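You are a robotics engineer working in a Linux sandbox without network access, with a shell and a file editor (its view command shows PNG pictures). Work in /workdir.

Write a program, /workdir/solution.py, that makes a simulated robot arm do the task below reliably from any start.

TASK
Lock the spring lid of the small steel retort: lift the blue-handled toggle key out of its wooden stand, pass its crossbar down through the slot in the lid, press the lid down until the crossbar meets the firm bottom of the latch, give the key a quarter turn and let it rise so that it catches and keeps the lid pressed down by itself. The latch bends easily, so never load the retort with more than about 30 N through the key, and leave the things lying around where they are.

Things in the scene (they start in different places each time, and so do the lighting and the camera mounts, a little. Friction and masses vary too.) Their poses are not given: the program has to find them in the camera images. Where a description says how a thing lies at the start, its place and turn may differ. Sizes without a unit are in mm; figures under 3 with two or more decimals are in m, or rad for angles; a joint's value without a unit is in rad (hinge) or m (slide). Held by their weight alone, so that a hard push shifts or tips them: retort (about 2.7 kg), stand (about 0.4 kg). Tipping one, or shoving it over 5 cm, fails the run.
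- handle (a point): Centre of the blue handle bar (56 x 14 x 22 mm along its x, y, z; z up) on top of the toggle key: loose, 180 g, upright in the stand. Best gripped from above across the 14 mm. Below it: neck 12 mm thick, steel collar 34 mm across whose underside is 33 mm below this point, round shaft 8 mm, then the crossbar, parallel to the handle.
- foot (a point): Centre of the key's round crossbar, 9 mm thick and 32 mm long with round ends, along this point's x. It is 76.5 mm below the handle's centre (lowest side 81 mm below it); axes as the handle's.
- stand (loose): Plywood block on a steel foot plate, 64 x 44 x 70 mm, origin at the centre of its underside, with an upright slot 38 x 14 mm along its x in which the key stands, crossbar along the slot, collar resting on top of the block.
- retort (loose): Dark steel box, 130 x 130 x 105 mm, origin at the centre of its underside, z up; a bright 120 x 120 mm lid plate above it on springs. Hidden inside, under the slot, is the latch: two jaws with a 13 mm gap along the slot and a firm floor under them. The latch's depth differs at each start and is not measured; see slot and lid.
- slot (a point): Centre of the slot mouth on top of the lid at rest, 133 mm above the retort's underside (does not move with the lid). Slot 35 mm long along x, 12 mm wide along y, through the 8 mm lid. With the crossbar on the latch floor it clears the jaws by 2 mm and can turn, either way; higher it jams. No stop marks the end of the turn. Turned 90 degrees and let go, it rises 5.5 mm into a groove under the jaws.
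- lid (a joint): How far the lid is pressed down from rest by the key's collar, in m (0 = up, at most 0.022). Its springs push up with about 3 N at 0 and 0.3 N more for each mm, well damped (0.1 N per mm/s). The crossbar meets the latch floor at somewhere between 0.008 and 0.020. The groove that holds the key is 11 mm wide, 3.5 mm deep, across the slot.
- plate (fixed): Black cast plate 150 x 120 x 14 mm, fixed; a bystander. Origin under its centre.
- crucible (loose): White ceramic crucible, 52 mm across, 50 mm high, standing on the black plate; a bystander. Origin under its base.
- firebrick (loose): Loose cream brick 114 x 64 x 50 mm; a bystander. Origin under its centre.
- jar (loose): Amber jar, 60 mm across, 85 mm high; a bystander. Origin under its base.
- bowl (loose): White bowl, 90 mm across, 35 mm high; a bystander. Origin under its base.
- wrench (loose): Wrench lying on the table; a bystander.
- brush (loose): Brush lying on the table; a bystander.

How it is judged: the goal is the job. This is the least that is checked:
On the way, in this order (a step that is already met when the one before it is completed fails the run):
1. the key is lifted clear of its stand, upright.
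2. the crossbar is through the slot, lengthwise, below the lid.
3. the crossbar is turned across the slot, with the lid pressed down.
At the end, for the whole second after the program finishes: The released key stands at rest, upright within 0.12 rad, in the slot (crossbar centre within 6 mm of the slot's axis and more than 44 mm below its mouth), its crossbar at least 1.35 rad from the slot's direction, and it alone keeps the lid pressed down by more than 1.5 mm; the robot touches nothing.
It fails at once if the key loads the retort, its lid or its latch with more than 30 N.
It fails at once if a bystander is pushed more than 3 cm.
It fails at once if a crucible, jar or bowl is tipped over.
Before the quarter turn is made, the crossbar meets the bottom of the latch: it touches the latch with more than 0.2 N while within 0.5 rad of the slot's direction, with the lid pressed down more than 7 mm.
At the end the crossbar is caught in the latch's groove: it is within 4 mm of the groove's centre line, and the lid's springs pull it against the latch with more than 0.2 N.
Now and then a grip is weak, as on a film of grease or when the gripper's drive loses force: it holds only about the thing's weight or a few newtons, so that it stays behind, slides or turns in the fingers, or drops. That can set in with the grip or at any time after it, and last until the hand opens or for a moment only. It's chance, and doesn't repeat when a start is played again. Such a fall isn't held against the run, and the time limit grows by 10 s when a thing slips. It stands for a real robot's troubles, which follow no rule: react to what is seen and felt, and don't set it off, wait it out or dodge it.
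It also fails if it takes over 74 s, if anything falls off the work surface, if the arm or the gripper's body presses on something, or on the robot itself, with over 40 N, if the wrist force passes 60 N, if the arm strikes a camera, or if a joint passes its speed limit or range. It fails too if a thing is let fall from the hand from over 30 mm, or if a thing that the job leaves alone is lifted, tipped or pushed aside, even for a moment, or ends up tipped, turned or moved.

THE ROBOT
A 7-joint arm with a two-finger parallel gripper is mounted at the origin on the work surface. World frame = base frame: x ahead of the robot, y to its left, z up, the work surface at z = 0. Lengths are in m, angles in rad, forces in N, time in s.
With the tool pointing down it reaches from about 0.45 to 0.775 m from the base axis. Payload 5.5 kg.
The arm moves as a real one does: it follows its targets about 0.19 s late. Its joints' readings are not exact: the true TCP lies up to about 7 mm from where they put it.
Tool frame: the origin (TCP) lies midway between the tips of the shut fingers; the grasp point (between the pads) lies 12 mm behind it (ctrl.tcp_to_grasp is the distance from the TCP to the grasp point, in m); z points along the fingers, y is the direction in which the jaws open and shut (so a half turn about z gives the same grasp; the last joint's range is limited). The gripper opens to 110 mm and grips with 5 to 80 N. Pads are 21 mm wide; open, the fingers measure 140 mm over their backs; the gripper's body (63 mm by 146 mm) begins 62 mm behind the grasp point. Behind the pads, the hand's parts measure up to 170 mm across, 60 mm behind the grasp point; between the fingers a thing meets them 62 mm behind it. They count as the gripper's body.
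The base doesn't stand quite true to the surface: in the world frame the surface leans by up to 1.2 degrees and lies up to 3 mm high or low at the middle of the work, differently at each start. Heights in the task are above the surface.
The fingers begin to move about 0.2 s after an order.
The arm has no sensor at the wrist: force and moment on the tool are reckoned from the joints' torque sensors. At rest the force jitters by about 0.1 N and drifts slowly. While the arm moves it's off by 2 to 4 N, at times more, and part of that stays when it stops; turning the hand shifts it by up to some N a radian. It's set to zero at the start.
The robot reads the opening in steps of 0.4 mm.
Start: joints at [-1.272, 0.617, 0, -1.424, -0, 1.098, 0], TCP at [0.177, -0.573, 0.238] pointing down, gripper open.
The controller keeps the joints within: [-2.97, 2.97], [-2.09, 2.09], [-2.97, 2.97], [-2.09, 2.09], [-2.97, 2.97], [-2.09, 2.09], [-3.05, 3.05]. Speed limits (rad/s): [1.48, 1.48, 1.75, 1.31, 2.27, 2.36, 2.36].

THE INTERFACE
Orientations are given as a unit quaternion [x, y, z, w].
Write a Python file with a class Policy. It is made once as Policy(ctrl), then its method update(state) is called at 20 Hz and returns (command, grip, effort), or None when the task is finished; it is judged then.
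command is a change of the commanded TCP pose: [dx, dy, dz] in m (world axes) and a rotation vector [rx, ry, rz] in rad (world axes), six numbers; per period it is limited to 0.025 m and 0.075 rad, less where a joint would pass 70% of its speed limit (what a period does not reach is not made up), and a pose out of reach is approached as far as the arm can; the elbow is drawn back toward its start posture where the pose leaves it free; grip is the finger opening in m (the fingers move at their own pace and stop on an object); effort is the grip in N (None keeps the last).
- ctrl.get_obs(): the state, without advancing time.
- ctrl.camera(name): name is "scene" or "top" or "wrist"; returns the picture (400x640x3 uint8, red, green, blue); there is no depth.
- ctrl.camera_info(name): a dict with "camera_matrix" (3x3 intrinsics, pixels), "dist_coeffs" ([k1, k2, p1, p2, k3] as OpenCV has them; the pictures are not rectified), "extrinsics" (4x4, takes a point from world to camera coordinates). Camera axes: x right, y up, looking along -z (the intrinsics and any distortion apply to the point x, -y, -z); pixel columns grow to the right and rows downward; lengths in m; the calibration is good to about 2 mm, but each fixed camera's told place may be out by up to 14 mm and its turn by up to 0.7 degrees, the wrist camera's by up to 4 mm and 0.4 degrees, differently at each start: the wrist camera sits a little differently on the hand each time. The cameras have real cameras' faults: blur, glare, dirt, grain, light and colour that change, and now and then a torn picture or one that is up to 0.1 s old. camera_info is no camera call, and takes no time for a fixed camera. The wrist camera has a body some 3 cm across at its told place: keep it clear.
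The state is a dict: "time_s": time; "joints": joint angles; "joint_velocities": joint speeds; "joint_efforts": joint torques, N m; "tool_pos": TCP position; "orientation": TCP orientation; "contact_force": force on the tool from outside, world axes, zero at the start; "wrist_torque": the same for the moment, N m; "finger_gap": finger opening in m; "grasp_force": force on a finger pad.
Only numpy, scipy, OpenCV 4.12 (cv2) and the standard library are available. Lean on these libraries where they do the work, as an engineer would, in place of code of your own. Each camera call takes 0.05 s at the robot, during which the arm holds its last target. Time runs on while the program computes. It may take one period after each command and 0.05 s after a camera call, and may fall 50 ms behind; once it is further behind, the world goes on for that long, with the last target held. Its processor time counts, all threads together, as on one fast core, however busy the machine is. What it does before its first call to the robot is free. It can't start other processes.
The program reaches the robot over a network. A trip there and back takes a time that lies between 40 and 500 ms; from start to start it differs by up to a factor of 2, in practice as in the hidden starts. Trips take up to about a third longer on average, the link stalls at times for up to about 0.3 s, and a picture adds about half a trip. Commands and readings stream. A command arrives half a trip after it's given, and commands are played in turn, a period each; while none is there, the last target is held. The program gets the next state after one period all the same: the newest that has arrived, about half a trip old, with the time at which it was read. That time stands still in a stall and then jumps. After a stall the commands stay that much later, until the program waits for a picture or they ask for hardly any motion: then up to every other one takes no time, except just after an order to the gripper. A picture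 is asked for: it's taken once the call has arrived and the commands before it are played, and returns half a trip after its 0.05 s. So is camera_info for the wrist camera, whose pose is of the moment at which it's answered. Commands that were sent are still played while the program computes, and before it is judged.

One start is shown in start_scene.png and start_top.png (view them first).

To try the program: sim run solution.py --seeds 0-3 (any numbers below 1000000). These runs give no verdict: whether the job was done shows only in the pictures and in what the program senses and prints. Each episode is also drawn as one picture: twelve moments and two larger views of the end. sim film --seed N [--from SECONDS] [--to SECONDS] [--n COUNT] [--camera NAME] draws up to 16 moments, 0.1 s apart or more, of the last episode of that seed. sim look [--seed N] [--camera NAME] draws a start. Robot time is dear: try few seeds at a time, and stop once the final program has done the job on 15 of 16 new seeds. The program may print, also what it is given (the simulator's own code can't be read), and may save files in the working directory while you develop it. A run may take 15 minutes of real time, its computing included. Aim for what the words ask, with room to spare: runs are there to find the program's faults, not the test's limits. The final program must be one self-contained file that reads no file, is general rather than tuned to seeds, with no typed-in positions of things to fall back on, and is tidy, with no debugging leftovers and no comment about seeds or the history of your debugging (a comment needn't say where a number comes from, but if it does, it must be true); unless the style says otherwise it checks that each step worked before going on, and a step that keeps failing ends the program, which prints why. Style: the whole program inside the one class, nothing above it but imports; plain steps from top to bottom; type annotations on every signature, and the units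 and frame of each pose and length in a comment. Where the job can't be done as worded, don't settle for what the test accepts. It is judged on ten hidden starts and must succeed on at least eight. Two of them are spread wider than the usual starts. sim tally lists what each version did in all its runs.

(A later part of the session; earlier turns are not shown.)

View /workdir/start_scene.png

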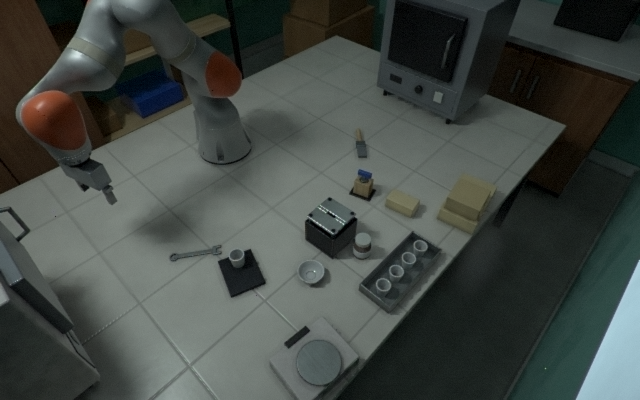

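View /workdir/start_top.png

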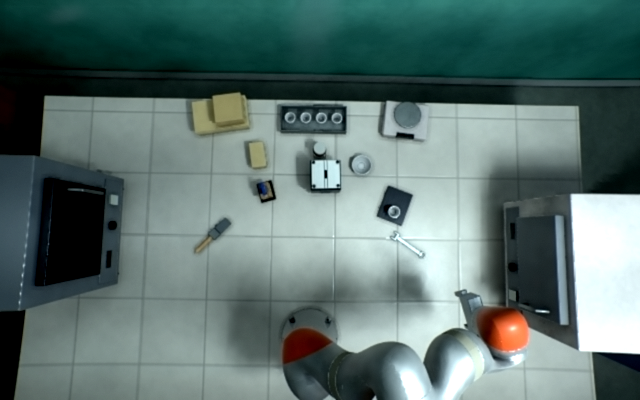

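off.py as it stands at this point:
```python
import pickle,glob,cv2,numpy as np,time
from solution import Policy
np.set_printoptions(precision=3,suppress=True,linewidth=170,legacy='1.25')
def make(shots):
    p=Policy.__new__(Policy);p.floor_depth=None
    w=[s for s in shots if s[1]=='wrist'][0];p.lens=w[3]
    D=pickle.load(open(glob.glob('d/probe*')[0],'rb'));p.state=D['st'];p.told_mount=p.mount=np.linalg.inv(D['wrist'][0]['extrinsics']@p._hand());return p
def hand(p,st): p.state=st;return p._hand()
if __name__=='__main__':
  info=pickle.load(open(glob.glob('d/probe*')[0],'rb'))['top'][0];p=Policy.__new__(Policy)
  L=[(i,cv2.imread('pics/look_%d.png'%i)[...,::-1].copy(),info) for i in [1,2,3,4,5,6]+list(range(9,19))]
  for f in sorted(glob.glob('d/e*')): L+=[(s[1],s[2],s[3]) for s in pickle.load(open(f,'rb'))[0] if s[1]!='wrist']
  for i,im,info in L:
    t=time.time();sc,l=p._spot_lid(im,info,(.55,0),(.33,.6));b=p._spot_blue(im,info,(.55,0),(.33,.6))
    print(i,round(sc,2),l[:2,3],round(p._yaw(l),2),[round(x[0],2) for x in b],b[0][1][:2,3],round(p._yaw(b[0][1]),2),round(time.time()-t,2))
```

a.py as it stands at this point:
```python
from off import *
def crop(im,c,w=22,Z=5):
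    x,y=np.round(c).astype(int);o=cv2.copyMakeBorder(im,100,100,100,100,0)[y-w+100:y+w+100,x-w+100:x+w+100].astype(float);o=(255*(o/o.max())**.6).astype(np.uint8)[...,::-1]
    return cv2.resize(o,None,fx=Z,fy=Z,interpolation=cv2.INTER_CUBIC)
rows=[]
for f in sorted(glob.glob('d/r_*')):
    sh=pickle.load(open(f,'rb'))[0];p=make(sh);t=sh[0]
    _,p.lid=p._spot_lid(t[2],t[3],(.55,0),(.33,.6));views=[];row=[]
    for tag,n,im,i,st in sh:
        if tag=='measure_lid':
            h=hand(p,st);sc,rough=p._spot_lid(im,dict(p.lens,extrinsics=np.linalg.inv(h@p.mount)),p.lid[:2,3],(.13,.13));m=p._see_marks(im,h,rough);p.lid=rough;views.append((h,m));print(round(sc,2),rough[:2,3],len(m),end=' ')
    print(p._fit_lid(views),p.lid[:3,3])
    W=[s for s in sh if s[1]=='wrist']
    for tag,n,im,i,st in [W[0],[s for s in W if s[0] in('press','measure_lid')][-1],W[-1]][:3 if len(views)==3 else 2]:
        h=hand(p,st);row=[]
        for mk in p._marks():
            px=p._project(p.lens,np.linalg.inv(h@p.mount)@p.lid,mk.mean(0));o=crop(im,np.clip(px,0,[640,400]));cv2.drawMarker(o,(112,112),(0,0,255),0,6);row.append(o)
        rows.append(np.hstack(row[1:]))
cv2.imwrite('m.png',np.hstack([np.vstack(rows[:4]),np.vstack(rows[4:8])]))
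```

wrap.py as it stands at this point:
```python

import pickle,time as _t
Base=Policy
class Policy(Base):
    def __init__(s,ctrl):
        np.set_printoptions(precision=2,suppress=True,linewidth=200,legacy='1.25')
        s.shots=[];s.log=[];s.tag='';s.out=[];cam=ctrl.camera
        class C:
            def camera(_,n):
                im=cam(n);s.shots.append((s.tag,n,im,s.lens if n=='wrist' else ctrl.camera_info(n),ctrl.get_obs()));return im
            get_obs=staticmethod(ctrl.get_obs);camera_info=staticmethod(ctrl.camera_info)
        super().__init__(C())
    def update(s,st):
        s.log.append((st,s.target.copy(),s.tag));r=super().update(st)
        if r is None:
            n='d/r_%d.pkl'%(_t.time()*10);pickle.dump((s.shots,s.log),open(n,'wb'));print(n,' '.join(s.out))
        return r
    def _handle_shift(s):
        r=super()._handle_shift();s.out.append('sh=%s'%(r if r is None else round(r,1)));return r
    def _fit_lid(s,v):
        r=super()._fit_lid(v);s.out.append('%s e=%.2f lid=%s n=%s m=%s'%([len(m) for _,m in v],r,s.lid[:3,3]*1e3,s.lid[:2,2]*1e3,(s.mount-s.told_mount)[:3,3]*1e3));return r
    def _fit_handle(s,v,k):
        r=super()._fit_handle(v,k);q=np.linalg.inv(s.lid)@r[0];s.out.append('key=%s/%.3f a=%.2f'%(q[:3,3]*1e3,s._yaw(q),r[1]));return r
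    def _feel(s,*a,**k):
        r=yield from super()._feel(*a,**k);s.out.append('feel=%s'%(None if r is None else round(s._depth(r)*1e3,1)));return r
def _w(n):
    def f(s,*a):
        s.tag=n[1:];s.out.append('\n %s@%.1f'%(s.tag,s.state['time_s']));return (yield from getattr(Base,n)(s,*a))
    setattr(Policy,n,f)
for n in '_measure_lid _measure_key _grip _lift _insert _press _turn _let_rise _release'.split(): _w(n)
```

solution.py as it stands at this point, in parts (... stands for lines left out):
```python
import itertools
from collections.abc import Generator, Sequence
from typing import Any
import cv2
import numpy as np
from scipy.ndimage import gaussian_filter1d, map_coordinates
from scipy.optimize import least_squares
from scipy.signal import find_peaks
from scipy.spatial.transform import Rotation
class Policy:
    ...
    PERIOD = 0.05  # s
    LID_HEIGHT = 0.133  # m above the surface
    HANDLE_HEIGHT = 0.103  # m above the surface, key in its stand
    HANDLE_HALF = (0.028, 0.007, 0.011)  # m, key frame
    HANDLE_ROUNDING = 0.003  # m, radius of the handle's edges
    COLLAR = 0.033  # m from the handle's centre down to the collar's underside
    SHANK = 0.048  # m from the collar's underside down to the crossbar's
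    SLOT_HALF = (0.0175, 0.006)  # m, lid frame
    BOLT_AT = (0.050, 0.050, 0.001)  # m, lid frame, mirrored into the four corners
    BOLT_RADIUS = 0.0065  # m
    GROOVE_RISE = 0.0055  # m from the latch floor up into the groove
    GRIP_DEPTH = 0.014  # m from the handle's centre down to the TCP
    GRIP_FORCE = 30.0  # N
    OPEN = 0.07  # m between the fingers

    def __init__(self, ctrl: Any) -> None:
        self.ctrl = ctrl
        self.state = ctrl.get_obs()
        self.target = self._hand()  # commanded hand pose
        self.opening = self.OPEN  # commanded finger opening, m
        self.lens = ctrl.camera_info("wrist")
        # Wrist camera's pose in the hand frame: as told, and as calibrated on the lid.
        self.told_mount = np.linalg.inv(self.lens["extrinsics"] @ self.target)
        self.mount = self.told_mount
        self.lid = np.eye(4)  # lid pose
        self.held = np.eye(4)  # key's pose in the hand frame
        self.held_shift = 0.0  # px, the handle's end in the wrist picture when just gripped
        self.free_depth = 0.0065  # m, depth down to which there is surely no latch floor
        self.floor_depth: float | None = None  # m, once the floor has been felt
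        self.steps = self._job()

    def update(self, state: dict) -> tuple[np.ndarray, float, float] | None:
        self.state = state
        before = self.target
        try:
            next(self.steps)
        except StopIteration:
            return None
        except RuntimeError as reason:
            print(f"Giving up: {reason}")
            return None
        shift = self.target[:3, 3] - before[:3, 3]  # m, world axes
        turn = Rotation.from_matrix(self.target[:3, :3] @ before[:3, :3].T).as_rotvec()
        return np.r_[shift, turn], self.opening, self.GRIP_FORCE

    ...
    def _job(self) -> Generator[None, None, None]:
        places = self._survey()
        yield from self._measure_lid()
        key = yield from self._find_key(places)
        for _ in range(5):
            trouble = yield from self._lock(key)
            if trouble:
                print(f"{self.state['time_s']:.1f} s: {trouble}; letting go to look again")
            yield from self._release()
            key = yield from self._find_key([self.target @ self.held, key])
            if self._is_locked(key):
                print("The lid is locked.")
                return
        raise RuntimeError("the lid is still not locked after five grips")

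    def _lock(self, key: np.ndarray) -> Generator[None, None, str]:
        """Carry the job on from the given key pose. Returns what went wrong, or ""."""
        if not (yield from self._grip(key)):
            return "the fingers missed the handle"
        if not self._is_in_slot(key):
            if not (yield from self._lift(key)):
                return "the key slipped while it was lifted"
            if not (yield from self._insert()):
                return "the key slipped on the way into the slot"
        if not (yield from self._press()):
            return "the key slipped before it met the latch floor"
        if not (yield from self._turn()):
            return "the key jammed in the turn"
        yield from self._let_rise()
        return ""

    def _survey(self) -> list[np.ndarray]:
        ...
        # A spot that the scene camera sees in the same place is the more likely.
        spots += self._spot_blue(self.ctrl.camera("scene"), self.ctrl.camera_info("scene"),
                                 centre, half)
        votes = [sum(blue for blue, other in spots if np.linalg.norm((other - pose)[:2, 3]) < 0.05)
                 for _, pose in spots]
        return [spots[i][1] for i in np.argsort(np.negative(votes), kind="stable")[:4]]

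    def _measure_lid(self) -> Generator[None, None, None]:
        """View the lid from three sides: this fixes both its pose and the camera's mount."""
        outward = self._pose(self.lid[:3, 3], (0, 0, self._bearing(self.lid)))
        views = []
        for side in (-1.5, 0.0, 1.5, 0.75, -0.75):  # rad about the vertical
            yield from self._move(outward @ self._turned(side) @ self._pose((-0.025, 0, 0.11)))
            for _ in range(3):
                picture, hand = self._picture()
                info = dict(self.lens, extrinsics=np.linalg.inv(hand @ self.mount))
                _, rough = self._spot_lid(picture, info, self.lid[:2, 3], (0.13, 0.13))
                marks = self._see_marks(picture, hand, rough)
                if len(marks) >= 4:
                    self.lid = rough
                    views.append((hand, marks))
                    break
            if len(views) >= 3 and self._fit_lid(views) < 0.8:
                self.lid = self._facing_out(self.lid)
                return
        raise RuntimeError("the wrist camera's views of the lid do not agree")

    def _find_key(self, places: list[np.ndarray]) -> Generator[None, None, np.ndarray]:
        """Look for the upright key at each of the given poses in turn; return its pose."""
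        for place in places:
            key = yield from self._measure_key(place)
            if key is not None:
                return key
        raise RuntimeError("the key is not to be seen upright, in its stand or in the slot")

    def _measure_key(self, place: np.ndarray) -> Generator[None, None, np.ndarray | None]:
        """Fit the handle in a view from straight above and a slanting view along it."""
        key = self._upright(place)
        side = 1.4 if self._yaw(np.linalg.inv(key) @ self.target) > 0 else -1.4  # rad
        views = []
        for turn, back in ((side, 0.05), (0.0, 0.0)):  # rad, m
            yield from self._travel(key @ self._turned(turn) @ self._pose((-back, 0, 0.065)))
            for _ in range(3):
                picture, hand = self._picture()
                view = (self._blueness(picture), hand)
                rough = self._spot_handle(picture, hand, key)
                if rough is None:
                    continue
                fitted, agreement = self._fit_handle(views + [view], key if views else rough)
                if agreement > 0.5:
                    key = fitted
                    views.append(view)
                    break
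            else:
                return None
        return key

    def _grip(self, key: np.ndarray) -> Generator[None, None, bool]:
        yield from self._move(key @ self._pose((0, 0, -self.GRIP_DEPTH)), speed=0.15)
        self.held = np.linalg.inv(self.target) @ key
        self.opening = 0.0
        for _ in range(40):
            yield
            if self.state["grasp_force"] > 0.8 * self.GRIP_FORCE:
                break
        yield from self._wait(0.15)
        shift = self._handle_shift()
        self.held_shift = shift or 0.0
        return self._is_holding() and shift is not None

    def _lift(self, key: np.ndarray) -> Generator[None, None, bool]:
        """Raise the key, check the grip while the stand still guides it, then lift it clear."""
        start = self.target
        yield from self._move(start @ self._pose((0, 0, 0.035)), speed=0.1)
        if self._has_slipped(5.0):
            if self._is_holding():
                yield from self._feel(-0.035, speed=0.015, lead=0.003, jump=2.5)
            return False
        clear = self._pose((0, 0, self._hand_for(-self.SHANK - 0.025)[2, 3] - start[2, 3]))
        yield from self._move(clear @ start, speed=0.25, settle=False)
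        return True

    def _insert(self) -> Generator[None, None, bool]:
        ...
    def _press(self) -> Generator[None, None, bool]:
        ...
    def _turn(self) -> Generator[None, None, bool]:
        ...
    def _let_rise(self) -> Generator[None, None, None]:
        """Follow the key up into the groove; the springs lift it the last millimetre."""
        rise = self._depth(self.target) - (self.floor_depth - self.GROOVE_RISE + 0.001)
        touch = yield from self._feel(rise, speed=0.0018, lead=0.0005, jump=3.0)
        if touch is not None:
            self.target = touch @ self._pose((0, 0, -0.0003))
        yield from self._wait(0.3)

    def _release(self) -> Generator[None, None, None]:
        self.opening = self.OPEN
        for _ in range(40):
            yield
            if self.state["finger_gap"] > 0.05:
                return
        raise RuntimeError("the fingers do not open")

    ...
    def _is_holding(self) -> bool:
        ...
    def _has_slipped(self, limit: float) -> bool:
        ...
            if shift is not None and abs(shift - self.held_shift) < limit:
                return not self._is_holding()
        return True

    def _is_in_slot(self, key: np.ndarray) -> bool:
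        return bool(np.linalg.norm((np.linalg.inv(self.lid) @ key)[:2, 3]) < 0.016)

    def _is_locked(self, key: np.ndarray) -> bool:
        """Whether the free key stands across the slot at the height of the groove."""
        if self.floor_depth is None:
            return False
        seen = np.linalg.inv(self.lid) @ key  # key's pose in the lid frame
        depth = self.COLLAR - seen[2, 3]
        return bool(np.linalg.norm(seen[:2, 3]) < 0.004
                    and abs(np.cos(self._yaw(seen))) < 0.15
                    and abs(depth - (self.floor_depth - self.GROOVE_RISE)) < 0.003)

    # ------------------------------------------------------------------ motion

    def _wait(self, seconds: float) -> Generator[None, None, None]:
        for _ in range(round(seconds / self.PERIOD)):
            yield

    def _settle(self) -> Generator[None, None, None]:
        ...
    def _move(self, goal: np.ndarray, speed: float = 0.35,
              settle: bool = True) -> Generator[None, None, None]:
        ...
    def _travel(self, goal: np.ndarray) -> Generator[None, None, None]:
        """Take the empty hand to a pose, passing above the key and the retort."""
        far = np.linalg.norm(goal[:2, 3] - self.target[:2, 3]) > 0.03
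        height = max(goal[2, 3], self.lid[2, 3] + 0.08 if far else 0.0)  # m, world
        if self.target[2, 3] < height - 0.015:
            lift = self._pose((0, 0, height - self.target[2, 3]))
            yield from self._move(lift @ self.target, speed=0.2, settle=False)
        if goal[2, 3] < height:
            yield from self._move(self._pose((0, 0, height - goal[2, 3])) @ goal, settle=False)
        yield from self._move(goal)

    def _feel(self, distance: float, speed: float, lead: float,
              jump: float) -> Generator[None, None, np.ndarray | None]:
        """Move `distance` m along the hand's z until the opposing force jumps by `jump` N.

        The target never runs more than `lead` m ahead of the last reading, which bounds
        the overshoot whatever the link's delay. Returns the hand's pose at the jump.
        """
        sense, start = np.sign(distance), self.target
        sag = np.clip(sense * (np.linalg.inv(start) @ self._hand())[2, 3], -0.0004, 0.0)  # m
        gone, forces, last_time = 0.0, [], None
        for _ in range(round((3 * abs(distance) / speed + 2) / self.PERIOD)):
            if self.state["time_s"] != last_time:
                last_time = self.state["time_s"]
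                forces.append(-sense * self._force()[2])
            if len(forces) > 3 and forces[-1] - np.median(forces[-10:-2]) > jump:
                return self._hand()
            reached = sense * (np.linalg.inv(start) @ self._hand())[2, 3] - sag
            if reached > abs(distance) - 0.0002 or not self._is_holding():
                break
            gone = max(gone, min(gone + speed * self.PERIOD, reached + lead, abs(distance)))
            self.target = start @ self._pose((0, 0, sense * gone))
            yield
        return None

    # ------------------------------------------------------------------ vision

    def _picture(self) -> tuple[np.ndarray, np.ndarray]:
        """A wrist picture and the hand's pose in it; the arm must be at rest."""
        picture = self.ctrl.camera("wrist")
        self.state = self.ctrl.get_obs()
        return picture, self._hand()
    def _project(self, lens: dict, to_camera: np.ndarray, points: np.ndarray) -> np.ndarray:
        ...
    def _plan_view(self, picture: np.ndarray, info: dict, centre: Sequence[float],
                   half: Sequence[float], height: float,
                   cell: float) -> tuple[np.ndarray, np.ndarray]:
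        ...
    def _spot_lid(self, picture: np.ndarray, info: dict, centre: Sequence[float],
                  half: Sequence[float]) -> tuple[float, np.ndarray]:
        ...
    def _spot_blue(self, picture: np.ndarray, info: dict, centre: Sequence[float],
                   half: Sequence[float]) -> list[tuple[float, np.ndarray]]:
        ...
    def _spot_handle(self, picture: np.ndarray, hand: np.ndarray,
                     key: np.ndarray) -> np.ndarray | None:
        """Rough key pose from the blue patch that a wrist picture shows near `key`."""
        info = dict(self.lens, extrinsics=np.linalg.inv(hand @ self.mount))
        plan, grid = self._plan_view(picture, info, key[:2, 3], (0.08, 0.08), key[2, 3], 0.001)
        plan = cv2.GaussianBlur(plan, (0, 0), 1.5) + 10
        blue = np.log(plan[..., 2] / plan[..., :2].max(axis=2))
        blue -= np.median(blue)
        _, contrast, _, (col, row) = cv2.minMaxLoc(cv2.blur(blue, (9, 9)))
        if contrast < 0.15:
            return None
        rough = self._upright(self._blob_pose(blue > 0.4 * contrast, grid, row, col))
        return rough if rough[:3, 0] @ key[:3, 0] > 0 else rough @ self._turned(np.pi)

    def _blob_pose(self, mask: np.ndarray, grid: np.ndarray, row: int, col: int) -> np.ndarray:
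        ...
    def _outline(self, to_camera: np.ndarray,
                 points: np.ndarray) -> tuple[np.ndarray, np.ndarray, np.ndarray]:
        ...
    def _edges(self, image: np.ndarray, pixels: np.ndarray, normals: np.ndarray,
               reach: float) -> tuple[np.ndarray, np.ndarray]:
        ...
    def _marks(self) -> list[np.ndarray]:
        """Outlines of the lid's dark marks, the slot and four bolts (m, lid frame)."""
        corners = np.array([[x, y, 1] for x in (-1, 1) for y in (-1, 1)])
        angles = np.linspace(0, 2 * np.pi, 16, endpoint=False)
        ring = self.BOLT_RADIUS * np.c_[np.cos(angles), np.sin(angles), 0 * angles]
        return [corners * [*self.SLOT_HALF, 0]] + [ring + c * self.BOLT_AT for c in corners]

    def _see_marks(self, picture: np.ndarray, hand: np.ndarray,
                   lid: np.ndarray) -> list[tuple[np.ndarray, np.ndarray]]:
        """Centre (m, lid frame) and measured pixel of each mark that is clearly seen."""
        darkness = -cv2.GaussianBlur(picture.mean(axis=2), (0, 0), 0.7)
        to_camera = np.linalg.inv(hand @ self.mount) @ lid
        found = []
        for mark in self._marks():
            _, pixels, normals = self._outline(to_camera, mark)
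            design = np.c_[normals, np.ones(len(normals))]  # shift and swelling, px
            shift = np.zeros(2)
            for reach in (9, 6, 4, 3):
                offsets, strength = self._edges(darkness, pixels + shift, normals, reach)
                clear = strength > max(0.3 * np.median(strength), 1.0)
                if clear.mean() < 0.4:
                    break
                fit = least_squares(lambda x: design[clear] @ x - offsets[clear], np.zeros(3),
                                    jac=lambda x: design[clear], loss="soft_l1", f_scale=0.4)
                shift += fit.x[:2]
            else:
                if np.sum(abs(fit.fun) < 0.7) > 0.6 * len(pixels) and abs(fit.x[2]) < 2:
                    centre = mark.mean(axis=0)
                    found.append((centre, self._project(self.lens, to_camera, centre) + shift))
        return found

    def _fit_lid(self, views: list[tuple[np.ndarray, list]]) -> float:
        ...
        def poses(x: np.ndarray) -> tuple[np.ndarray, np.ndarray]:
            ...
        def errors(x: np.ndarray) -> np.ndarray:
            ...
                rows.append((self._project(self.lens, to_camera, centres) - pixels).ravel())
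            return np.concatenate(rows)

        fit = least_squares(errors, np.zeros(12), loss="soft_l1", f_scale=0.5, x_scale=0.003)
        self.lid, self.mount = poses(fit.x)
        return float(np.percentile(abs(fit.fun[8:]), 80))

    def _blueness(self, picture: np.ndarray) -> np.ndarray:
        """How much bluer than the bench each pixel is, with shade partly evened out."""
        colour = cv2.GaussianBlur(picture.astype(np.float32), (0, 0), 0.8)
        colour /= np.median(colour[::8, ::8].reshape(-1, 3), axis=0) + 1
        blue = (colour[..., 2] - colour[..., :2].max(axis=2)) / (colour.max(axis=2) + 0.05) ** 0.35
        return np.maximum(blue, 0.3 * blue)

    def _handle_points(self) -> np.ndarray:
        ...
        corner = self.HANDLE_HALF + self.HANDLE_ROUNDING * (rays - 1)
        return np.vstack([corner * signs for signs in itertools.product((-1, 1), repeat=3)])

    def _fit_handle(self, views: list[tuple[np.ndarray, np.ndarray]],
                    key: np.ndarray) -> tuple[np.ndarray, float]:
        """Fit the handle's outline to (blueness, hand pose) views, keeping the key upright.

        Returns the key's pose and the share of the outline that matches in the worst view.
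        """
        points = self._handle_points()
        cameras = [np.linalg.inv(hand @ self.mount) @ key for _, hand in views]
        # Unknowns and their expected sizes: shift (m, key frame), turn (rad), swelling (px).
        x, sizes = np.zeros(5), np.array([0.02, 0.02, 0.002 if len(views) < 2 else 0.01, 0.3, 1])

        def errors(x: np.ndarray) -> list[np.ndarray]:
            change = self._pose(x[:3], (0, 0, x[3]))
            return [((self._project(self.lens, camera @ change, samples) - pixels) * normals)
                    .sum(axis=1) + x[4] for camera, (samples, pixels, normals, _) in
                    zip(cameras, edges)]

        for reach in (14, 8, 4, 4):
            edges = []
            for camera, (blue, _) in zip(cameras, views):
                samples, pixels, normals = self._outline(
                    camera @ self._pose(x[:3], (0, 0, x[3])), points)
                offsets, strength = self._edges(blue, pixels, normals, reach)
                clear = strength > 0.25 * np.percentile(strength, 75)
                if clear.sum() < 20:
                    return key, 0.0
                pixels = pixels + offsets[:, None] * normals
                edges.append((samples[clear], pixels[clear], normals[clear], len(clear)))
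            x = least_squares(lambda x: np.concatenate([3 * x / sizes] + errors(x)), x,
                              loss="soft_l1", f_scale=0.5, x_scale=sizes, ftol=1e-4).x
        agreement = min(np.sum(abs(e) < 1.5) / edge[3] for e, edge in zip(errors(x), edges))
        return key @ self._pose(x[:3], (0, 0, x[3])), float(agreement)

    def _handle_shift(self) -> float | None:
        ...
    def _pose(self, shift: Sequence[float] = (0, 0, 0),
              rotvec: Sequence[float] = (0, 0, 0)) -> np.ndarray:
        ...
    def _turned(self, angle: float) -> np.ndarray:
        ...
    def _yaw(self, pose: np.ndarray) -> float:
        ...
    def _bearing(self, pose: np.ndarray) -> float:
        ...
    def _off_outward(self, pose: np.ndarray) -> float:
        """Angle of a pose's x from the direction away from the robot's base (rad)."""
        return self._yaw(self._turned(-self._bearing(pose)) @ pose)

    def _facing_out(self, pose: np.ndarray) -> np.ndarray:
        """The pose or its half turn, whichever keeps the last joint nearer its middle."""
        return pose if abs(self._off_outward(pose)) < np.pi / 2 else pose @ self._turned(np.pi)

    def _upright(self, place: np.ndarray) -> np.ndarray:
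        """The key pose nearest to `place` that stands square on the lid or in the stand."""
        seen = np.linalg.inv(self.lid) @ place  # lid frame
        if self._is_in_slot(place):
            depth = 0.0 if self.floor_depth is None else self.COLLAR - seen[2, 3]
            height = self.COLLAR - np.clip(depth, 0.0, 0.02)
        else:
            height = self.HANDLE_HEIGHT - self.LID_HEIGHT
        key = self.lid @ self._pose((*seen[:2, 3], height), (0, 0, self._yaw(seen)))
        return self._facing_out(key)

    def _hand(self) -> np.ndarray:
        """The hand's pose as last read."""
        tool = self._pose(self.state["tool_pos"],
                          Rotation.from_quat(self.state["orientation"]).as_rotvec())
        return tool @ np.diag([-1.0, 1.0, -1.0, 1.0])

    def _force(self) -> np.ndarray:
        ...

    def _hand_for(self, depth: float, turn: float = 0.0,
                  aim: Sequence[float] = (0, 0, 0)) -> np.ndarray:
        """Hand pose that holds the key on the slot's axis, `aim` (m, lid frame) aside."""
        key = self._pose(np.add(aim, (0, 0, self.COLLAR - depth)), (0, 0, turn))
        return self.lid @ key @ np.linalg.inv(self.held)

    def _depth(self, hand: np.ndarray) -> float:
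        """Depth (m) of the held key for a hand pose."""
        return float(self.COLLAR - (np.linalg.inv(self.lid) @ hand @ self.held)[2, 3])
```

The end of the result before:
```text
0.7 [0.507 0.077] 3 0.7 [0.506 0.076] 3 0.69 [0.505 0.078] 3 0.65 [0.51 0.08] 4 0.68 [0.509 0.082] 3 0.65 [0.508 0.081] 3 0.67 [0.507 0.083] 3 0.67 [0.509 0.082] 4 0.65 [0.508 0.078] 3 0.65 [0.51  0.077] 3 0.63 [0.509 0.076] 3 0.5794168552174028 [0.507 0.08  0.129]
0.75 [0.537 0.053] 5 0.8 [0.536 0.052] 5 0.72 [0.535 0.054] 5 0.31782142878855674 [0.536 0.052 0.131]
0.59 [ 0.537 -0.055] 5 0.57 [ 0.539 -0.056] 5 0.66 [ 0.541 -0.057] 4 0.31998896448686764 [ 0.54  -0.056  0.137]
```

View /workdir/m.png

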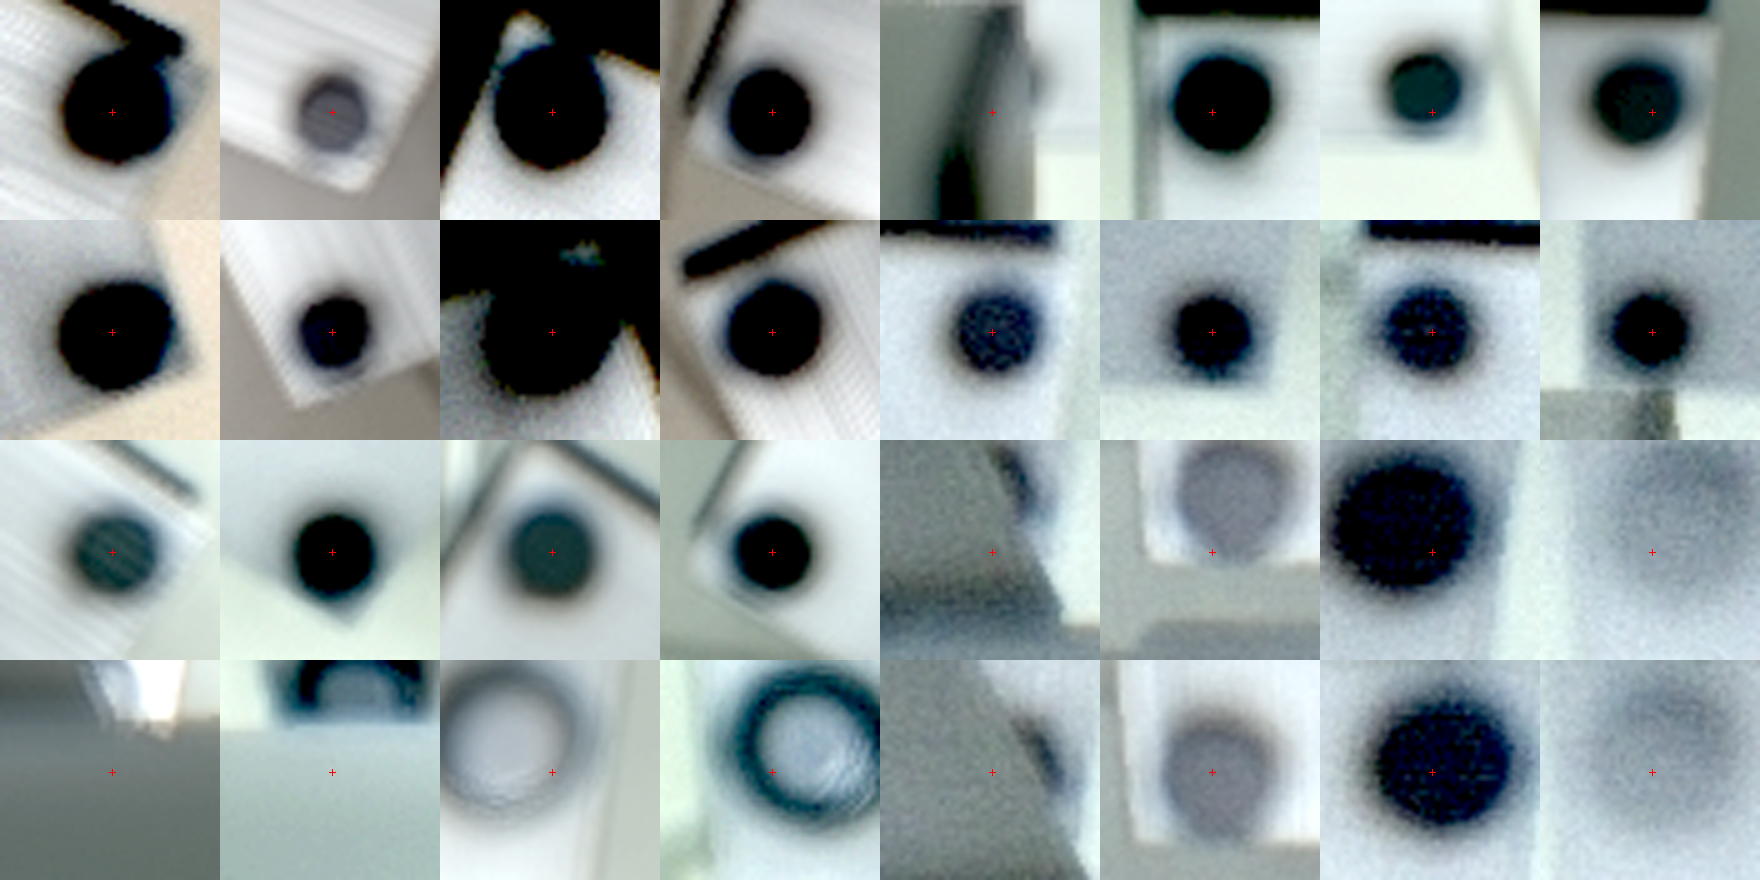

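```bash
cd /workdir; python3 - <<'E'
s=open('solution.py').read()
def rep(a,b):
    global s
    assert s.count(a)==1,a
    s=s.replace(a,b)
def between(a,b,new):
    global s
    i=s.index(a);j=s.index(b,i);s=s[:i]+new+s[j:]
rep("len(marks) >= 4","len(marks) >= 3")
rep("np.sum(abs(fit.fun) < 0.7) > 0.6 * len(pixels) and abs(fit.x[2]) < 2","np.sum(abs(fit.fun) < 0.8) > 0.55 * len(pixels) and -2 < fit.x[2] < 3.5")
rep('''                offsets, strength = self._edges(darkness, pixels + shift, normals, reach)
''','''                outline = pixels + shift + swelling * normals
                offsets, strength = self._edges(darkness, outline, normals, reach)
''')
rep("            shift = np.zeros(2)\n","            shift, swelling = np.zeros(2), 0.0  # px\n")
rep("  # shift and swelling, px","")
rep("                shift += fit.x[:2]\n","                shift, swelling = shift + fit.x[:2], swelling + fit.x[2]\n")
rep("-2 < fit.x[2] < 3.5","-2 < swelling < 3.5")
between("    def _find_key(","    def _grip(",'''    def _find_key(self, places: list[np.ndarray]) -> Generator[None, None, np.ndarray]:
        """Look for the upright key at each of the given poses in turn; return its pose."""
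        for place in places:
            measure = self._measure_in_slot if self._is_in_slot(place) else self._measure_in_stand
            key = yield from measure(place)
            if key is not None:
                return key
        raise RuntimeError("the key is not to be seen upright, in its stand or in the slot")

    def _measure_in_stand(self, place: np.ndarray) -> Generator[None, None, np.ndarray | None]:
        """Fit the handle in a view from straight above and in a slanting view along it."""
        key = self._upright(place, self.HANDLE_HEIGHT - self.LID_HEIGHT)
        side = 1.4 if self._yaw(np.linalg.inv(key) @ self.target) > 0 else -1.4  # rad
        views = []
        for turn, back in ((side, 0.05), (0.0, 0.0)):  # rad, m
            yield from self._travel(key @ self._turned(turn) @ self._pose((-back, 0, 0.065)))
            for _ in range(3):
                picture, hand = self._picture()
                view = (self._blueness(picture), hand)
                rough = key if views else self._spot_handle(picture, hand, key)
                fitted = None if rough is None else self._fit_handle(views + [view], rough)
                if fitted is not None:
                    key = fitted
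                    views.append(view)
                    break
            else:
                return None
        return key

    def _measure_in_slot(self, place: np.ndarray) -> Generator[None, None, np.ndarray | None]:
        """Measure from above how the key stands in the slot and how far down the lid is."""
        for back in (0.035, 0.02, 0.035):  # m
            yield from self._travel(self._upright(place, self.COLLAR)
                                    @ self._pose((-back, 0, 0.065)))
            picture, hand = self._picture()
            depth = self._see_lid_depth(picture, hand)
            if depth is None:
                continue
            rough = self._spot_handle(picture, hand, self._upright(place, self.COLLAR - depth))
            key = None if rough is None else self._fit_handle([(self._blueness(picture), hand)], rough)
            if key is not None and self._is_in_slot(key):
                key = self._upright(key, self.COLLAR - depth)
                return key if self._is_under_jaws(key) else self._upright(key, self.COLLAR)
        return None

''')
between("    def _lift(","    def _release(",'''    def _lift(self) -> Generator[None, None, bool]:
        """Raise the key, check the grip while the stand still guides it, then lift it clear."""
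        start = self.target
        yield from self._move(start @ self._pose((0, 0, 0.035)), speed=0.1)
        if self._has_slipped(5.0):
            yield from self._feel(-0.035, speed=0.015, lead=0.002, jump=2.5, history=[])
            return False
        rise = self._hand_for(-self.SHANK - self.HOVER)[2, 3] - start[2, 3]  # m
        yield from self._move(start @ self._pose((0, 0, rise)), speed=0.25, settle=False)
        return True

    def _insert(self) -> Generator[None, None, bool]:
        """Carry the key over the slot and lower it until its collar lands on the lid."""
        aim = np.zeros(3)  # m, lid frame: how far the key is held aside from the slot's axis
        for along in (0.0025, -0.0025, 0.005, -0.005, 0.0):  # m: next tries along the slot
            yield from self._move(self._hand_for(-self.SHANK - self.HOVER, aim=aim))
            slipped = self._has_slipped(5.0)
            if not slipped:
                yield from self._move(self._hand_for(-self.SHANK - 0.008, aim=aim),
                                      speed=0.06, settle=False)
            landing = yield from self._lower_onto_lid()
            if landing is None:
                return False
            depth, push = landing
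            if depth > -0.025:
                if slipped or abs(depth) > 0.006 or aim.any():
                    return False
                # The collar's landing fixes the key's height in the hand.
                self.held = self._pose((0, 0, depth)) @ self.held
                self.held_shift = self._handle_shift() or 0.0
                return True
            # The crossbar is on the slot's rim, which may push it toward the opening.
            sideways = np.linalg.norm(push[:2])  # N
            if sideways > 2.0:
                aim = aim + 0.0015 * push * [1, 1, 0] / sideways
            else:
                aim = np.array([along, 0.0, 0.0])
        raise RuntimeError("the crossbar does not pass through the slot")

    def _lower_onto_lid(self) -> Generator[None, None, tuple[float, np.ndarray] | None]:
        """Lower the key until the lid pushes back: returns that depth and push (N, lid frame)."""
        for _ in range(4):
            forces = []
            touch = yield from self._feel(self._depth(self.target) - 0.005, speed=0.014,
                                          lead=0.004, jump=2.2, history=forces)
            if touch is None:
                break
            yield from self._wait(0.3)
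            push = self._force() - np.median(forces[-10:-2], axis=0)
            if push[2] > 1.8:
                return self._depth(touch), push
        return None

    def _press(self) -> Generator[None, None, bool]:
        """Press the lid down until the crossbar meets the latch floor, then ease off it."""
        turn = self._turn_of(self.target @ self.held)
        if not self._is_under_jaws(self.target @ self.held):
            turn = np.pi * round(turn / np.pi)
            yield from self._move(self._hand_for(self._depth(self.target), turn), settle=False)
            yield from self._move(self._hand_for(self.free_depth, turn), speed=0.012)
        forces = []
        while self._depth(self.target) < 0.024 and not self._has_slipped(4.0):
            self.free_depth = max(self.free_depth, self._depth(self.target) - 0.0055)
            # The floor is stiff (about 30 N/mm), so the lead sets the peak load.
            touch = yield from self._feel(-0.004, speed=0.0016, lead=0.00045, jump=2.2,
                                          history=forces)
            if touch is not None:
                self.target = touch @ self._pose((0, 0, 0.0007))
                yield from self._wait(0.4)
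                if self._has_slipped(4.0):
                    break
                self.floor_depth = self._depth(touch)
                return True
        return False

    def _turn(self) -> Generator[None, None, bool]:
        """Turn the crossbar across the slot, slowly until it is under the jaws.

        The wrist's moment is too unsteady to show a jam, but a jam prises the fingers open.
        """
        start, gap = self.target, self.state["finger_gap"]
        turn, depth = self._turn_of(start @ self.held), self._depth(start)
        outward = self._bearing(self.lid) - self._yaw(self.lid)
        goal = np.copysign(np.pi / 2, turn if abs(np.sin(turn)) > 0.25 else np.sin(outward))
        self.effort = self.TURN_FORCE
        while turn != goal:
            step = self.PERIOD * (0.3 if abs(np.sin(turn)) < 0.35 else 0.9)  # rad
            turn = goal if abs(goal - turn) < step else turn + np.copysign(step, goal - turn)
            self.target = self._hand_for(depth, turn)
            yield
            if self.state["finger_gap"] > gap + 0.001:
                return False
        yield from self._settle()
        return True

    def _let_rise(self) -> Generator[None, None, None]:
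        """Follow the key up into the groove; the springs lift it the last millimetre."""
        rise = self._depth(self.target) - (self.floor_depth - self.GROOVE_RISE + 0.001)  # m
        touch = yield from self._feel(rise, speed=0.0018, lead=0.0005, jump=3.0, history=[])
        if touch is not None:
            self.target = touch @ self._pose((0, 0, -0.0003))
        yield from self._wait(0.2)

''')
rep("self._lift(key)","self._lift()")
rep('''    GRIP_FORCE = 30.0  # N
''','''    GRIP_FORCE = 30.0  # N
    TURN_FORCE = 20.0  # N: a lighter grip limits the load on the latch if the turn jams
    HOVER = 0.025  # m between crossbar and lid while the key is carried
''')
rep('''  # commanded finger opening, m
''','''  # commanded finger opening, m
        self.effort = self.GRIP_FORCE  # commanded grip, N
''')
rep("self.opening, self.GRIP_FORCE","self.opening, self.effort")
rep("        self.opening = 0.0\n","        self.opening, self.effort = 0.0, self.GRIP_FORCE\n")
between("    def _is_locked(","    # ------------------------------------------------------------------ motion",'''    def _is_under_jaws(self, key: np.ndarray) -> bool:
        """Whether the crossbar is turned out of the jaws' gap and low enough to be below them."""
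        return (self.floor_depth is not None and abs(np.sin(self._turn_of(key))) > 0.25
                and self._depth_of(key) > self.floor_depth - self.GROOVE_RISE - 0.004)

    def _is_locked(self, key: np.ndarray) -> bool:
        """Whether the free key stands across the slot and holds the lid at the groove's depth."""
        if not (self._is_in_slot(key) and self._is_under_jaws(key)):
            return False
        aside = np.linalg.norm((np.linalg.inv(self.lid) @ key)[:2, 3])  # m from the slot's axis
        return bool(aside < 0.004 and abs(np.cos(self._turn_of(key))) < 0.15
                    and self._depth_of(key) < self.floor_depth - self.GROOVE_RISE + 0.0025)

''')
between("    def _feel(","    # ------------------------------------------------------------------ vision",'''    def _feel(self, distance: float, speed: float, lead: float, jump: float,
              history: list[np.ndarray]) -> Generator[None, None, np.ndarray | None]:
        """Move the held key `distance` m up until the opposing force jumps by `jump` N.

        The target never runs more than `lead` m ahead of the last reading, which bounds the
        overshoot whatever the link's delay. `history` collects the forces (N, lid frame).
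        Returns the hand's pose at the last reading before the jump, or None without one.
        """
        sense, start, free = np.sign(distance), self.target, self._hand()
        # The arm gives way a little under the lid's springs; that is no part of the lead.
        sag = np.clip(sense * (np.linalg.inv(start) @ free)[2, 3], -0.0003, 0.0)  # m
        gone, last_time = 0.0, None
        for _ in range(round((4 * abs(distance) / speed + 2) / self.PERIOD)):
            if self.state["time_s"] != last_time:
                last_time = self.state["time_s"]
                history.append(self._force())
                opposing = -sense * np.array(history)[:, 2]
                if len(opposing) > 3 and opposing[-1] - np.median(opposing[-10:-2]) > jump:
                    return free
                free = self._hand()
            reached = sense * (np.linalg.inv(start) @ free)[2, 3] - sag  # m
            if reached > abs(distance) - 0.0002 or not self._is_holding():
                break
            gone = max(gone, min(gone + speed * self.PERIOD, reached + lead, abs(distance)))
            self.target = start @ self._pose((0, 0, sense * gone))
            yield
        return None

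''')
rep('''        rough = self._upright(self._blob_pose(blue > 0.4 * contrast, grid, row, col))
''','''        blob = self._blob_pose(blue > 0.4 * contrast, grid, row, col)
        rough = self._upright(blob, (np.linalg.inv(self.lid) @ key)[2, 3])
''')
rep('''    def _blueness(''','''    def _see_lid_depth(self, picture: np.ndarray, hand: np.ndarray) -> float | None:
        """How far (m) the lid is down, from its bolts in a wrist picture."""
        marks = max((self._see_marks(picture, hand, self.lid @ self._pose((0, 0, -depth)), first=1)
                     for depth in (0.002, 0.007, 0.013)), key=len)
        if len(marks) < 2:
            return None
        centres, pixels = map(np.array, zip(*marks))
        to_camera = np.linalg.inv(hand @ self.mount) @ self.lid

        def errors(x: np.ndarray) -> np.ndarray:
            moved = self._project(self.lens, to_camera, centres + x)  # x: m, lid frame
            return np.r_[(moved - pixels).ravel(), 0.5 * x[:2] / 0.001]

        return -float(least_squares(errors, np.zeros(3), loss="soft_l1", x_scale=0.001).x[2])

    def _blueness(''')
rep('''    def _see_marks(self, picture: np.ndarray, hand: np.ndarray,
                   lid: np.ndarray) -> list[tuple[np.ndarray, np.ndarray]]:
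        """Centre (m, lid frame) and measured pixel of each mark that is clearly seen."""''','''    def _see_marks(self, picture: np.ndarray, hand: np.ndarray, lid: np.ndarray,
                   first: int = 0) -> list[tuple[np.ndarray, np.ndarray]]:
        """Centre (m, lid frame) and measured pixel of each clear mark from the `first` on."""''')
rep("for mark in self._marks():","for mark in self._marks()[first:]:")
rep("key: np.ndarray) -> tuple[np.ndarray, float]:\n        \"\"\"Fit the handle's","key: np.ndarray) -> np.ndarray | None:\n        \"\"\"Fit the handle's")
rep("Returns the key's pose and the share of the outline that matches in the worst view.","Returns the key's pose, or None unless half of the outline matches in every view.")
rep("return key, 0.0","return None")
rep("return key @ self._pose(x[:3], (0, 0, x[3])), float(agreement)","return key @ self._pose(x[:3], (0, 0, x[3])) if agreement > 0.5 else None")
rep("0.002 if len(views) < 2 else 0.01","0.001 if len(views) < 2 else 0.005")
between("    def _upright(","    def _hand(self)",'''    def _upright(self, place: np.ndarray, height: float) -> np.ndarray:
        """The key pose at `place` that is square to the lid, `height` m up in the lid frame."""
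        x, y = (np.linalg.inv(self.lid) @ place)[:2, 3]  # m, lid frame
        return self._facing_out(self.lid @ self._pose((x, y, height), (0, 0, self._turn_of(place))))

''')
between("    def _depth(self, hand","@@@@" if False else '        return float(self.COLLAR - (np','''    def _turn_of(self, key: np.ndarray) -> float:
        """Angle (rad) from the slot to the crossbar for a key pose."""
        return self._yaw(np.linalg.inv(self.lid) @ key)

    def _depth_of(self, key: np.ndarray) -> float:
        """Depth (m) for a key pose."""
        return float(self.COLLAR - (np.linalg.inv(self.lid) @ key)[2, 3])

    def _depth(self, hand: np.ndarray) -> float:
        """Depth (m) of the held key for a hand pose."""
''')
rep("return float(self.COLLAR - (np.linalg.inv(self.lid) @ hand @ self.held)[2, 3])","return self._depth_of(hand @ self.held)")
rep('''print("The lid is locked.")''','''print(f"Locked: the key holds the lid {1000 * self._depth_of(key):.1f} mm down.")''')
open('solution.py','w').write(s)
w=open('wrap.py').read()
w=w.replace("r=super()._fit_handle(v,k);q=np.linalg.inv(s.lid)@r[0];s.out.append('key=%s/%.3f a=%.2f'%(q[:3,3]*1e3,s._yaw(q),r[1]));return r","r=super()._fit_handle(v,k);q=None if r is None else np.linalg.inv(s.lid)@r;s.out.append('key=None' if r is None else 'key=%s/%.3f'%(q[:3,3]*1e3,s._yaw(q)));return r\n    def _see_lid_depth(s,*a):\n        r=super()._see_lid_depth(*a);s.out.append('liddepth=%s'%(r and round(r*1e3,1)));return r").replace("_measure_key","_measure_in_stand _measure_in_slot")
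open('wrap.py','w').write(w)
E
cat > a.py <<'E'
from off import *
for f in sorted(glob.glob('d/r_*')+glob.glob('d/e2*')):
    sh=pickle.load(open(f,'rb'))[0];p=make(sh);t=sh[0]
    _,p.lid=p._spot_lid(t[2],t[3],(.55,0),(.33,.6));views=[];row=[]
    for tag,n,im,i,st in sh:
        if tag in('measure_lid','lid'):
            h=hand(p,st);sc,rough=p._spot_lid(im,dict(p.lens,extrinsics=np.linalg.inv(h@p.mount)),p.lid[:2,3],(.13,.13));m=p._see_marks(im,h,rough);p.lid=rough;views.append((h,m));print(len(m),end=' ')
    print(p._fit_lid(views),p.lid[:3,3],p.lid[:2,2])
    for tag,n,im,i,st in sh:
        if tag in('measure_key','end') and np.linalg.norm(st['tool_pos'][:2]-p.lid[:2,3])<.08: t0=time.time();print('  depth',p._see_lid_depth(im,hand(p,st)),time.time()-t0)
E
python3 a.py
```

```text
4 5 5 0.5445711271297797 [0.463 0.056 0.128] [-0.013 -0.006]
  depth 0.0036524742425310215 0.04310321807861328
4 5 5 0.4396837305124565 [0.536 0.052 0.132] [ 0.017 -0.001]
  depth 0.008493516622298872 0.04539823532104492
5 5 5 5 5 5 5 5 3 3 3 0.4050073178213442 [0.507 0.08  0.13 ] [ 0.006 -0.011]
5 5 5 0.31028360663515286 [0.536 0.052 0.131] [ 0.016 -0.006]
  depth 0.007422298987346852 0.04786944389343262
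  depth 0.008393780032729052 0.047498464584350586
5 5 5 0.6425476440704082 [ 0.54  -0.056  0.137] [ 0.014 -0.001]
  depth -0.0016539219963152105 0.04897809028625488
  depth 0.0011160075361576827 0.045305490493774414
  depth -0.0007278615778953141 0.047432899475097656
  depth 0.0010553037483679473 0.04783773422241211
```

```bash
cd /workdir; python3 - <<'E'
s=open('solution.py').read()
def rep(a,b):
    global s
    assert s.count(a)==1,a
    s=s.replace(a,b)
rep("    OPEN = 0.07  # m between the fingers\n","    OPEN = 0.11  # m between the fingers while looking\n    AJAR = 0.05  # m between the fingers beside the handle\n")
rep("        yield from self._move(key @ self._pose((0, 0, -self.GRIP_DEPTH)), speed=0.15)\n","        self.opening = self.AJAR\n        yield from self._move(key @ self._pose((0, 0, 0.05)), speed=0.15, settle=False)\n        yield from self._move(key @ self._pose((0, 0, -self.GRIP_DEPTH)), speed=0.15)\n")
rep('''        self.opening = self.OPEN
        for _ in range(40):
            yield
            if self.state["finger_gap"] > 0.05:
                return
''','''        self.opening = self.AJAR
        for _ in range(40):
            yield
            if self.state["finger_gap"] > self.AJAR - 0.01:
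                return
''')
rep('''        if goal[2, 3] < height:
''','''        self.opening = self.OPEN
        if goal[2, 3] < height:
''')
open('solution.py','w').write(s)
E
cat solution.py wrap.py > dev.py; sim run dev.py --seeds 5-10
```

```text
seed 5: ran (31.62 s, 0.51 s of it while the program computed)
  peaks (forces smoothed over 0.04 s; joint_speed as a share of its limit): {'wrist_N': 2.99, 'joint_speed': 0.52}
  printed:
    24.5 s: the key slipped while it was lifted; letting go to look again
    Giving up: the key is not to be seen upright, in its stand or in the slot
    d/r_17992232190.pkl 
     measure_lid@0.1 [5, 5, 5] e=0.40 lid=[506.84  79.84 130.02] n=[ 6.33 -9.46] m=[-2.82  0.26  0.13] 
     measure_in_stand@8.6 key=[-167.44  211.48  -29.82]/-0.332 key=[-167.41  211.54  -29.46]/-0.331 
     grip@14.2 sh=-2.5 
     lift@16.7 sh=None sh=None feel=None 
     release@24.5 
     measure_in_stand@24.9 key=None key=None key=None 
     measure_in_stand@29.1 key=None key=None key=None
seed 6: ran (54.59 s, 0.43 s of it while the program computed)
  peaks (forces smoothed over 0.04 s; joint_speed as a share of its limit): {'wrist_N': 10.99, 'joint_speed': 0.52}
  printed:
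    31.6 s: the key slipped before it met the latch floor; letting go to look again
    Locked: the key holds the lid 2.5 mm down.
    d/r_17992232381.pkl 
     measure_lid@0.1 [5, 5, 5] e=0.58 lid=[539.61 -56.14 137.45] n=[ 9.24 -6.9 ] m=[-1.45  0.41  0.02] 
     measure_in_stand@8.1 key=[-59.65 297.2  -30.  ]/-0.068 key=[-59.57 296.79 -32.19]/-0.072 
     grip@13.7 sh=1.8 
     lift@16.6 sh=1.8 
     insert@18.7 sh=0.2 feel=0.9 sh=1.0 
     press@26.9 sh=-0.5 feel=None sh=-5.8 sh=-5.5 
     release@31.6 
     measure_in_slot@32.0 liddepth=1.1 key=[-0.23 -0.19 31.64]/0.006 
     grip@33.9 sh=2.5 
     press@36.6 sh=1.0 feel=None sh=1.0 feel=11.9 sh=1.0 
     turn@43.5 
     let_rise@46.7 feel=None 
     release@50.4 
     measure_in_slot@51.0 liddepth=2.5 key=[ 0.74  1.32 30.1 ]/1.606
seed 7: ran (47.41 s, 0.35 s of it while the program computed)
  peaks (forces smoothed over 0.04 s; joint_speed as a share of its limit): {'wrist_N': 13.64, 'joint_speed': 0.53}
  printed:
    Locked: the key holds the lid 12.4 mm down.
    d/r_17992232289.pkl 
     measure_lid@0.0 [5, 5, 5] e=0.62 lid=[492.53 -13.96 132.22] n=[  4.09 -17.63] m=[-1.28 -0.9   0.01] 
     measure_in_stand@7.9 key=[  40.08 -321.23  -29.85]/0.660 key=[  40.15 -321.04  -30.77]/0.657 
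     grip@13.7 sh=2.0 
     lift@16.1 sh=2.0 
     insert@18.0 sh=0.5 feel=0.5 sh=1.0 
     press@26.7 sh=1.0 feel=None sh=0.8 feel=None sh=0.8 feel=17.8 sh=0.8 
     turn@37.6 
     let_rise@40.8 feel=None 
     release@43.3 
     measure_in_slot@43.7 liddepth=12.4 key=[-0.59  0.28 18.65]/1.576
seed 8: ran (57.37 s, 0.72 s of it while the program computed)
  peaks (forces smoothed over 0.04 s; joint_speed as a share of its limit): {'wrist_N': 15.31, 'joint_speed': 0.52}
  printed:
    Giving up: the key is not to be seen upright, in its stand or in the slot
    d/r_17992232387.pkl 
     measure_lid@0.1 [5, 5, 5] e=0.55 lid=[672.24 -36.16 130.81] n=[15.76 -5.72] m=[ 0.57 -1.37 -0.  ] 
     measure_in_stand@9.3 key=[ 48.93 218.43 -28.93]/-0.444 key=[ 48.75 218.25 -30.52]/-0.442 
     grip@14.7 sh=1.2 
     lift@17.2 sh=2.0 
     insert@19.3 sh=-1.2 feel=-1.6 sh=0.5 
     press@27.4 sh=-0.2 feel=None sh=0.2 feel=None sh=0.5 feel=16.5 sh=1.2 
     turn@39.0 
     let_rise@43.0 feel=None 
     release@49.1 
     measure_in_slot@49.5 liddepth=None liddepth=None liddepth=None 
     measure_in_stand@53.4
seed 9: ran (13.55 s, 0.53 s of it while the program computed)
  peaks (forces smoothed over 0.04 s; joint_speed as a share of its limit): {'wrist_N': 2.77, 'joint_speed': 0.52}
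  printed:
    Giving up: the wrist camera's views of the lid do not agree
    d/r_17992232290.pkl 
     measure_lid@0.1 [5, 5, 5] e=1.01 lid=[569.22  13.67 132.42] n=[21.39 21.3 ] m=[-0.1   1.47  0.01] [5, 5, 5, 5] e=1.05 lid=[569.17  13.66 132.46] n=[28.98 22.48] m=[-0.36  1.86  0.01] [5, 5, 5, 5, 5] e=0.89 lid=[569.14  13.66 132.48] n=[31.03 24.75] m=[-0.23  1.58  0.01]
seed 10: ran (57.32 s, 0.53 s of it while the program computed)
  peaks (forces smoothed over 0.04 s; joint_speed as a share of its limit): {'wrist_N': 11.22, 'joint_speed': 0.52}
  printed:
    33.0 s: the key slipped before it met the latch floor; letting go to look again
    Locked: the key holds the lid 6.8 mm down.
    d/r_17992232680.pkl 
     measure_lid@0.1 [5, 5, 5] e=0.77 lid=[641.25  55.87 129.18] n=[11.41  6.94] m=[-0.71 -3.09  0.  ] 
     measure_in_stand@9.1 key=[ -22.98 -243.66  -30.04]/0.756 key=[ -23.27 -243.49  -28.  ]/0.747 
     grip@15.1 sh=2.2 
     lift@17.5 sh=4.0 
     insert@19.5 sh=0.0 feel=-5.2 sh=-0.5 
     press@27.6 sh=-1.2 feel=None sh=-6.0 sh=-6.5 
     release@33.0 
     measure_in_slot@33.4 liddepth=-0.2 key=[-1.19 -0.96 28.22]/-0.013 
     grip@35.2 sh=3.8 
     press@38.0 sh=3.2 feel=None sh=3.2 feel=12.9 sh=3.0 
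     turn@46.6 
     let_rise@49.8 feel=None 
     release@52.9 
     measure_in_slot@53.6 liddepth=6.8 key=[ 0.11  0.2  19.67]/1.568
seed 5 drawn, picture: /workdir/pics/film_15_5.png
seed 6 drawn, picture: /workdir/pics/film_15_6.png
seed 7 drawn, picture: /workdir/pics/film_15_7.png
seed 8 drawn, picture: /workdir/pics/film_15_8.png
seed 9 drawn, picture: /workdir/pics/film_15_9.png
seed 10 drawn, picture: /workdir/pics/film_15_10.png
6 run
```

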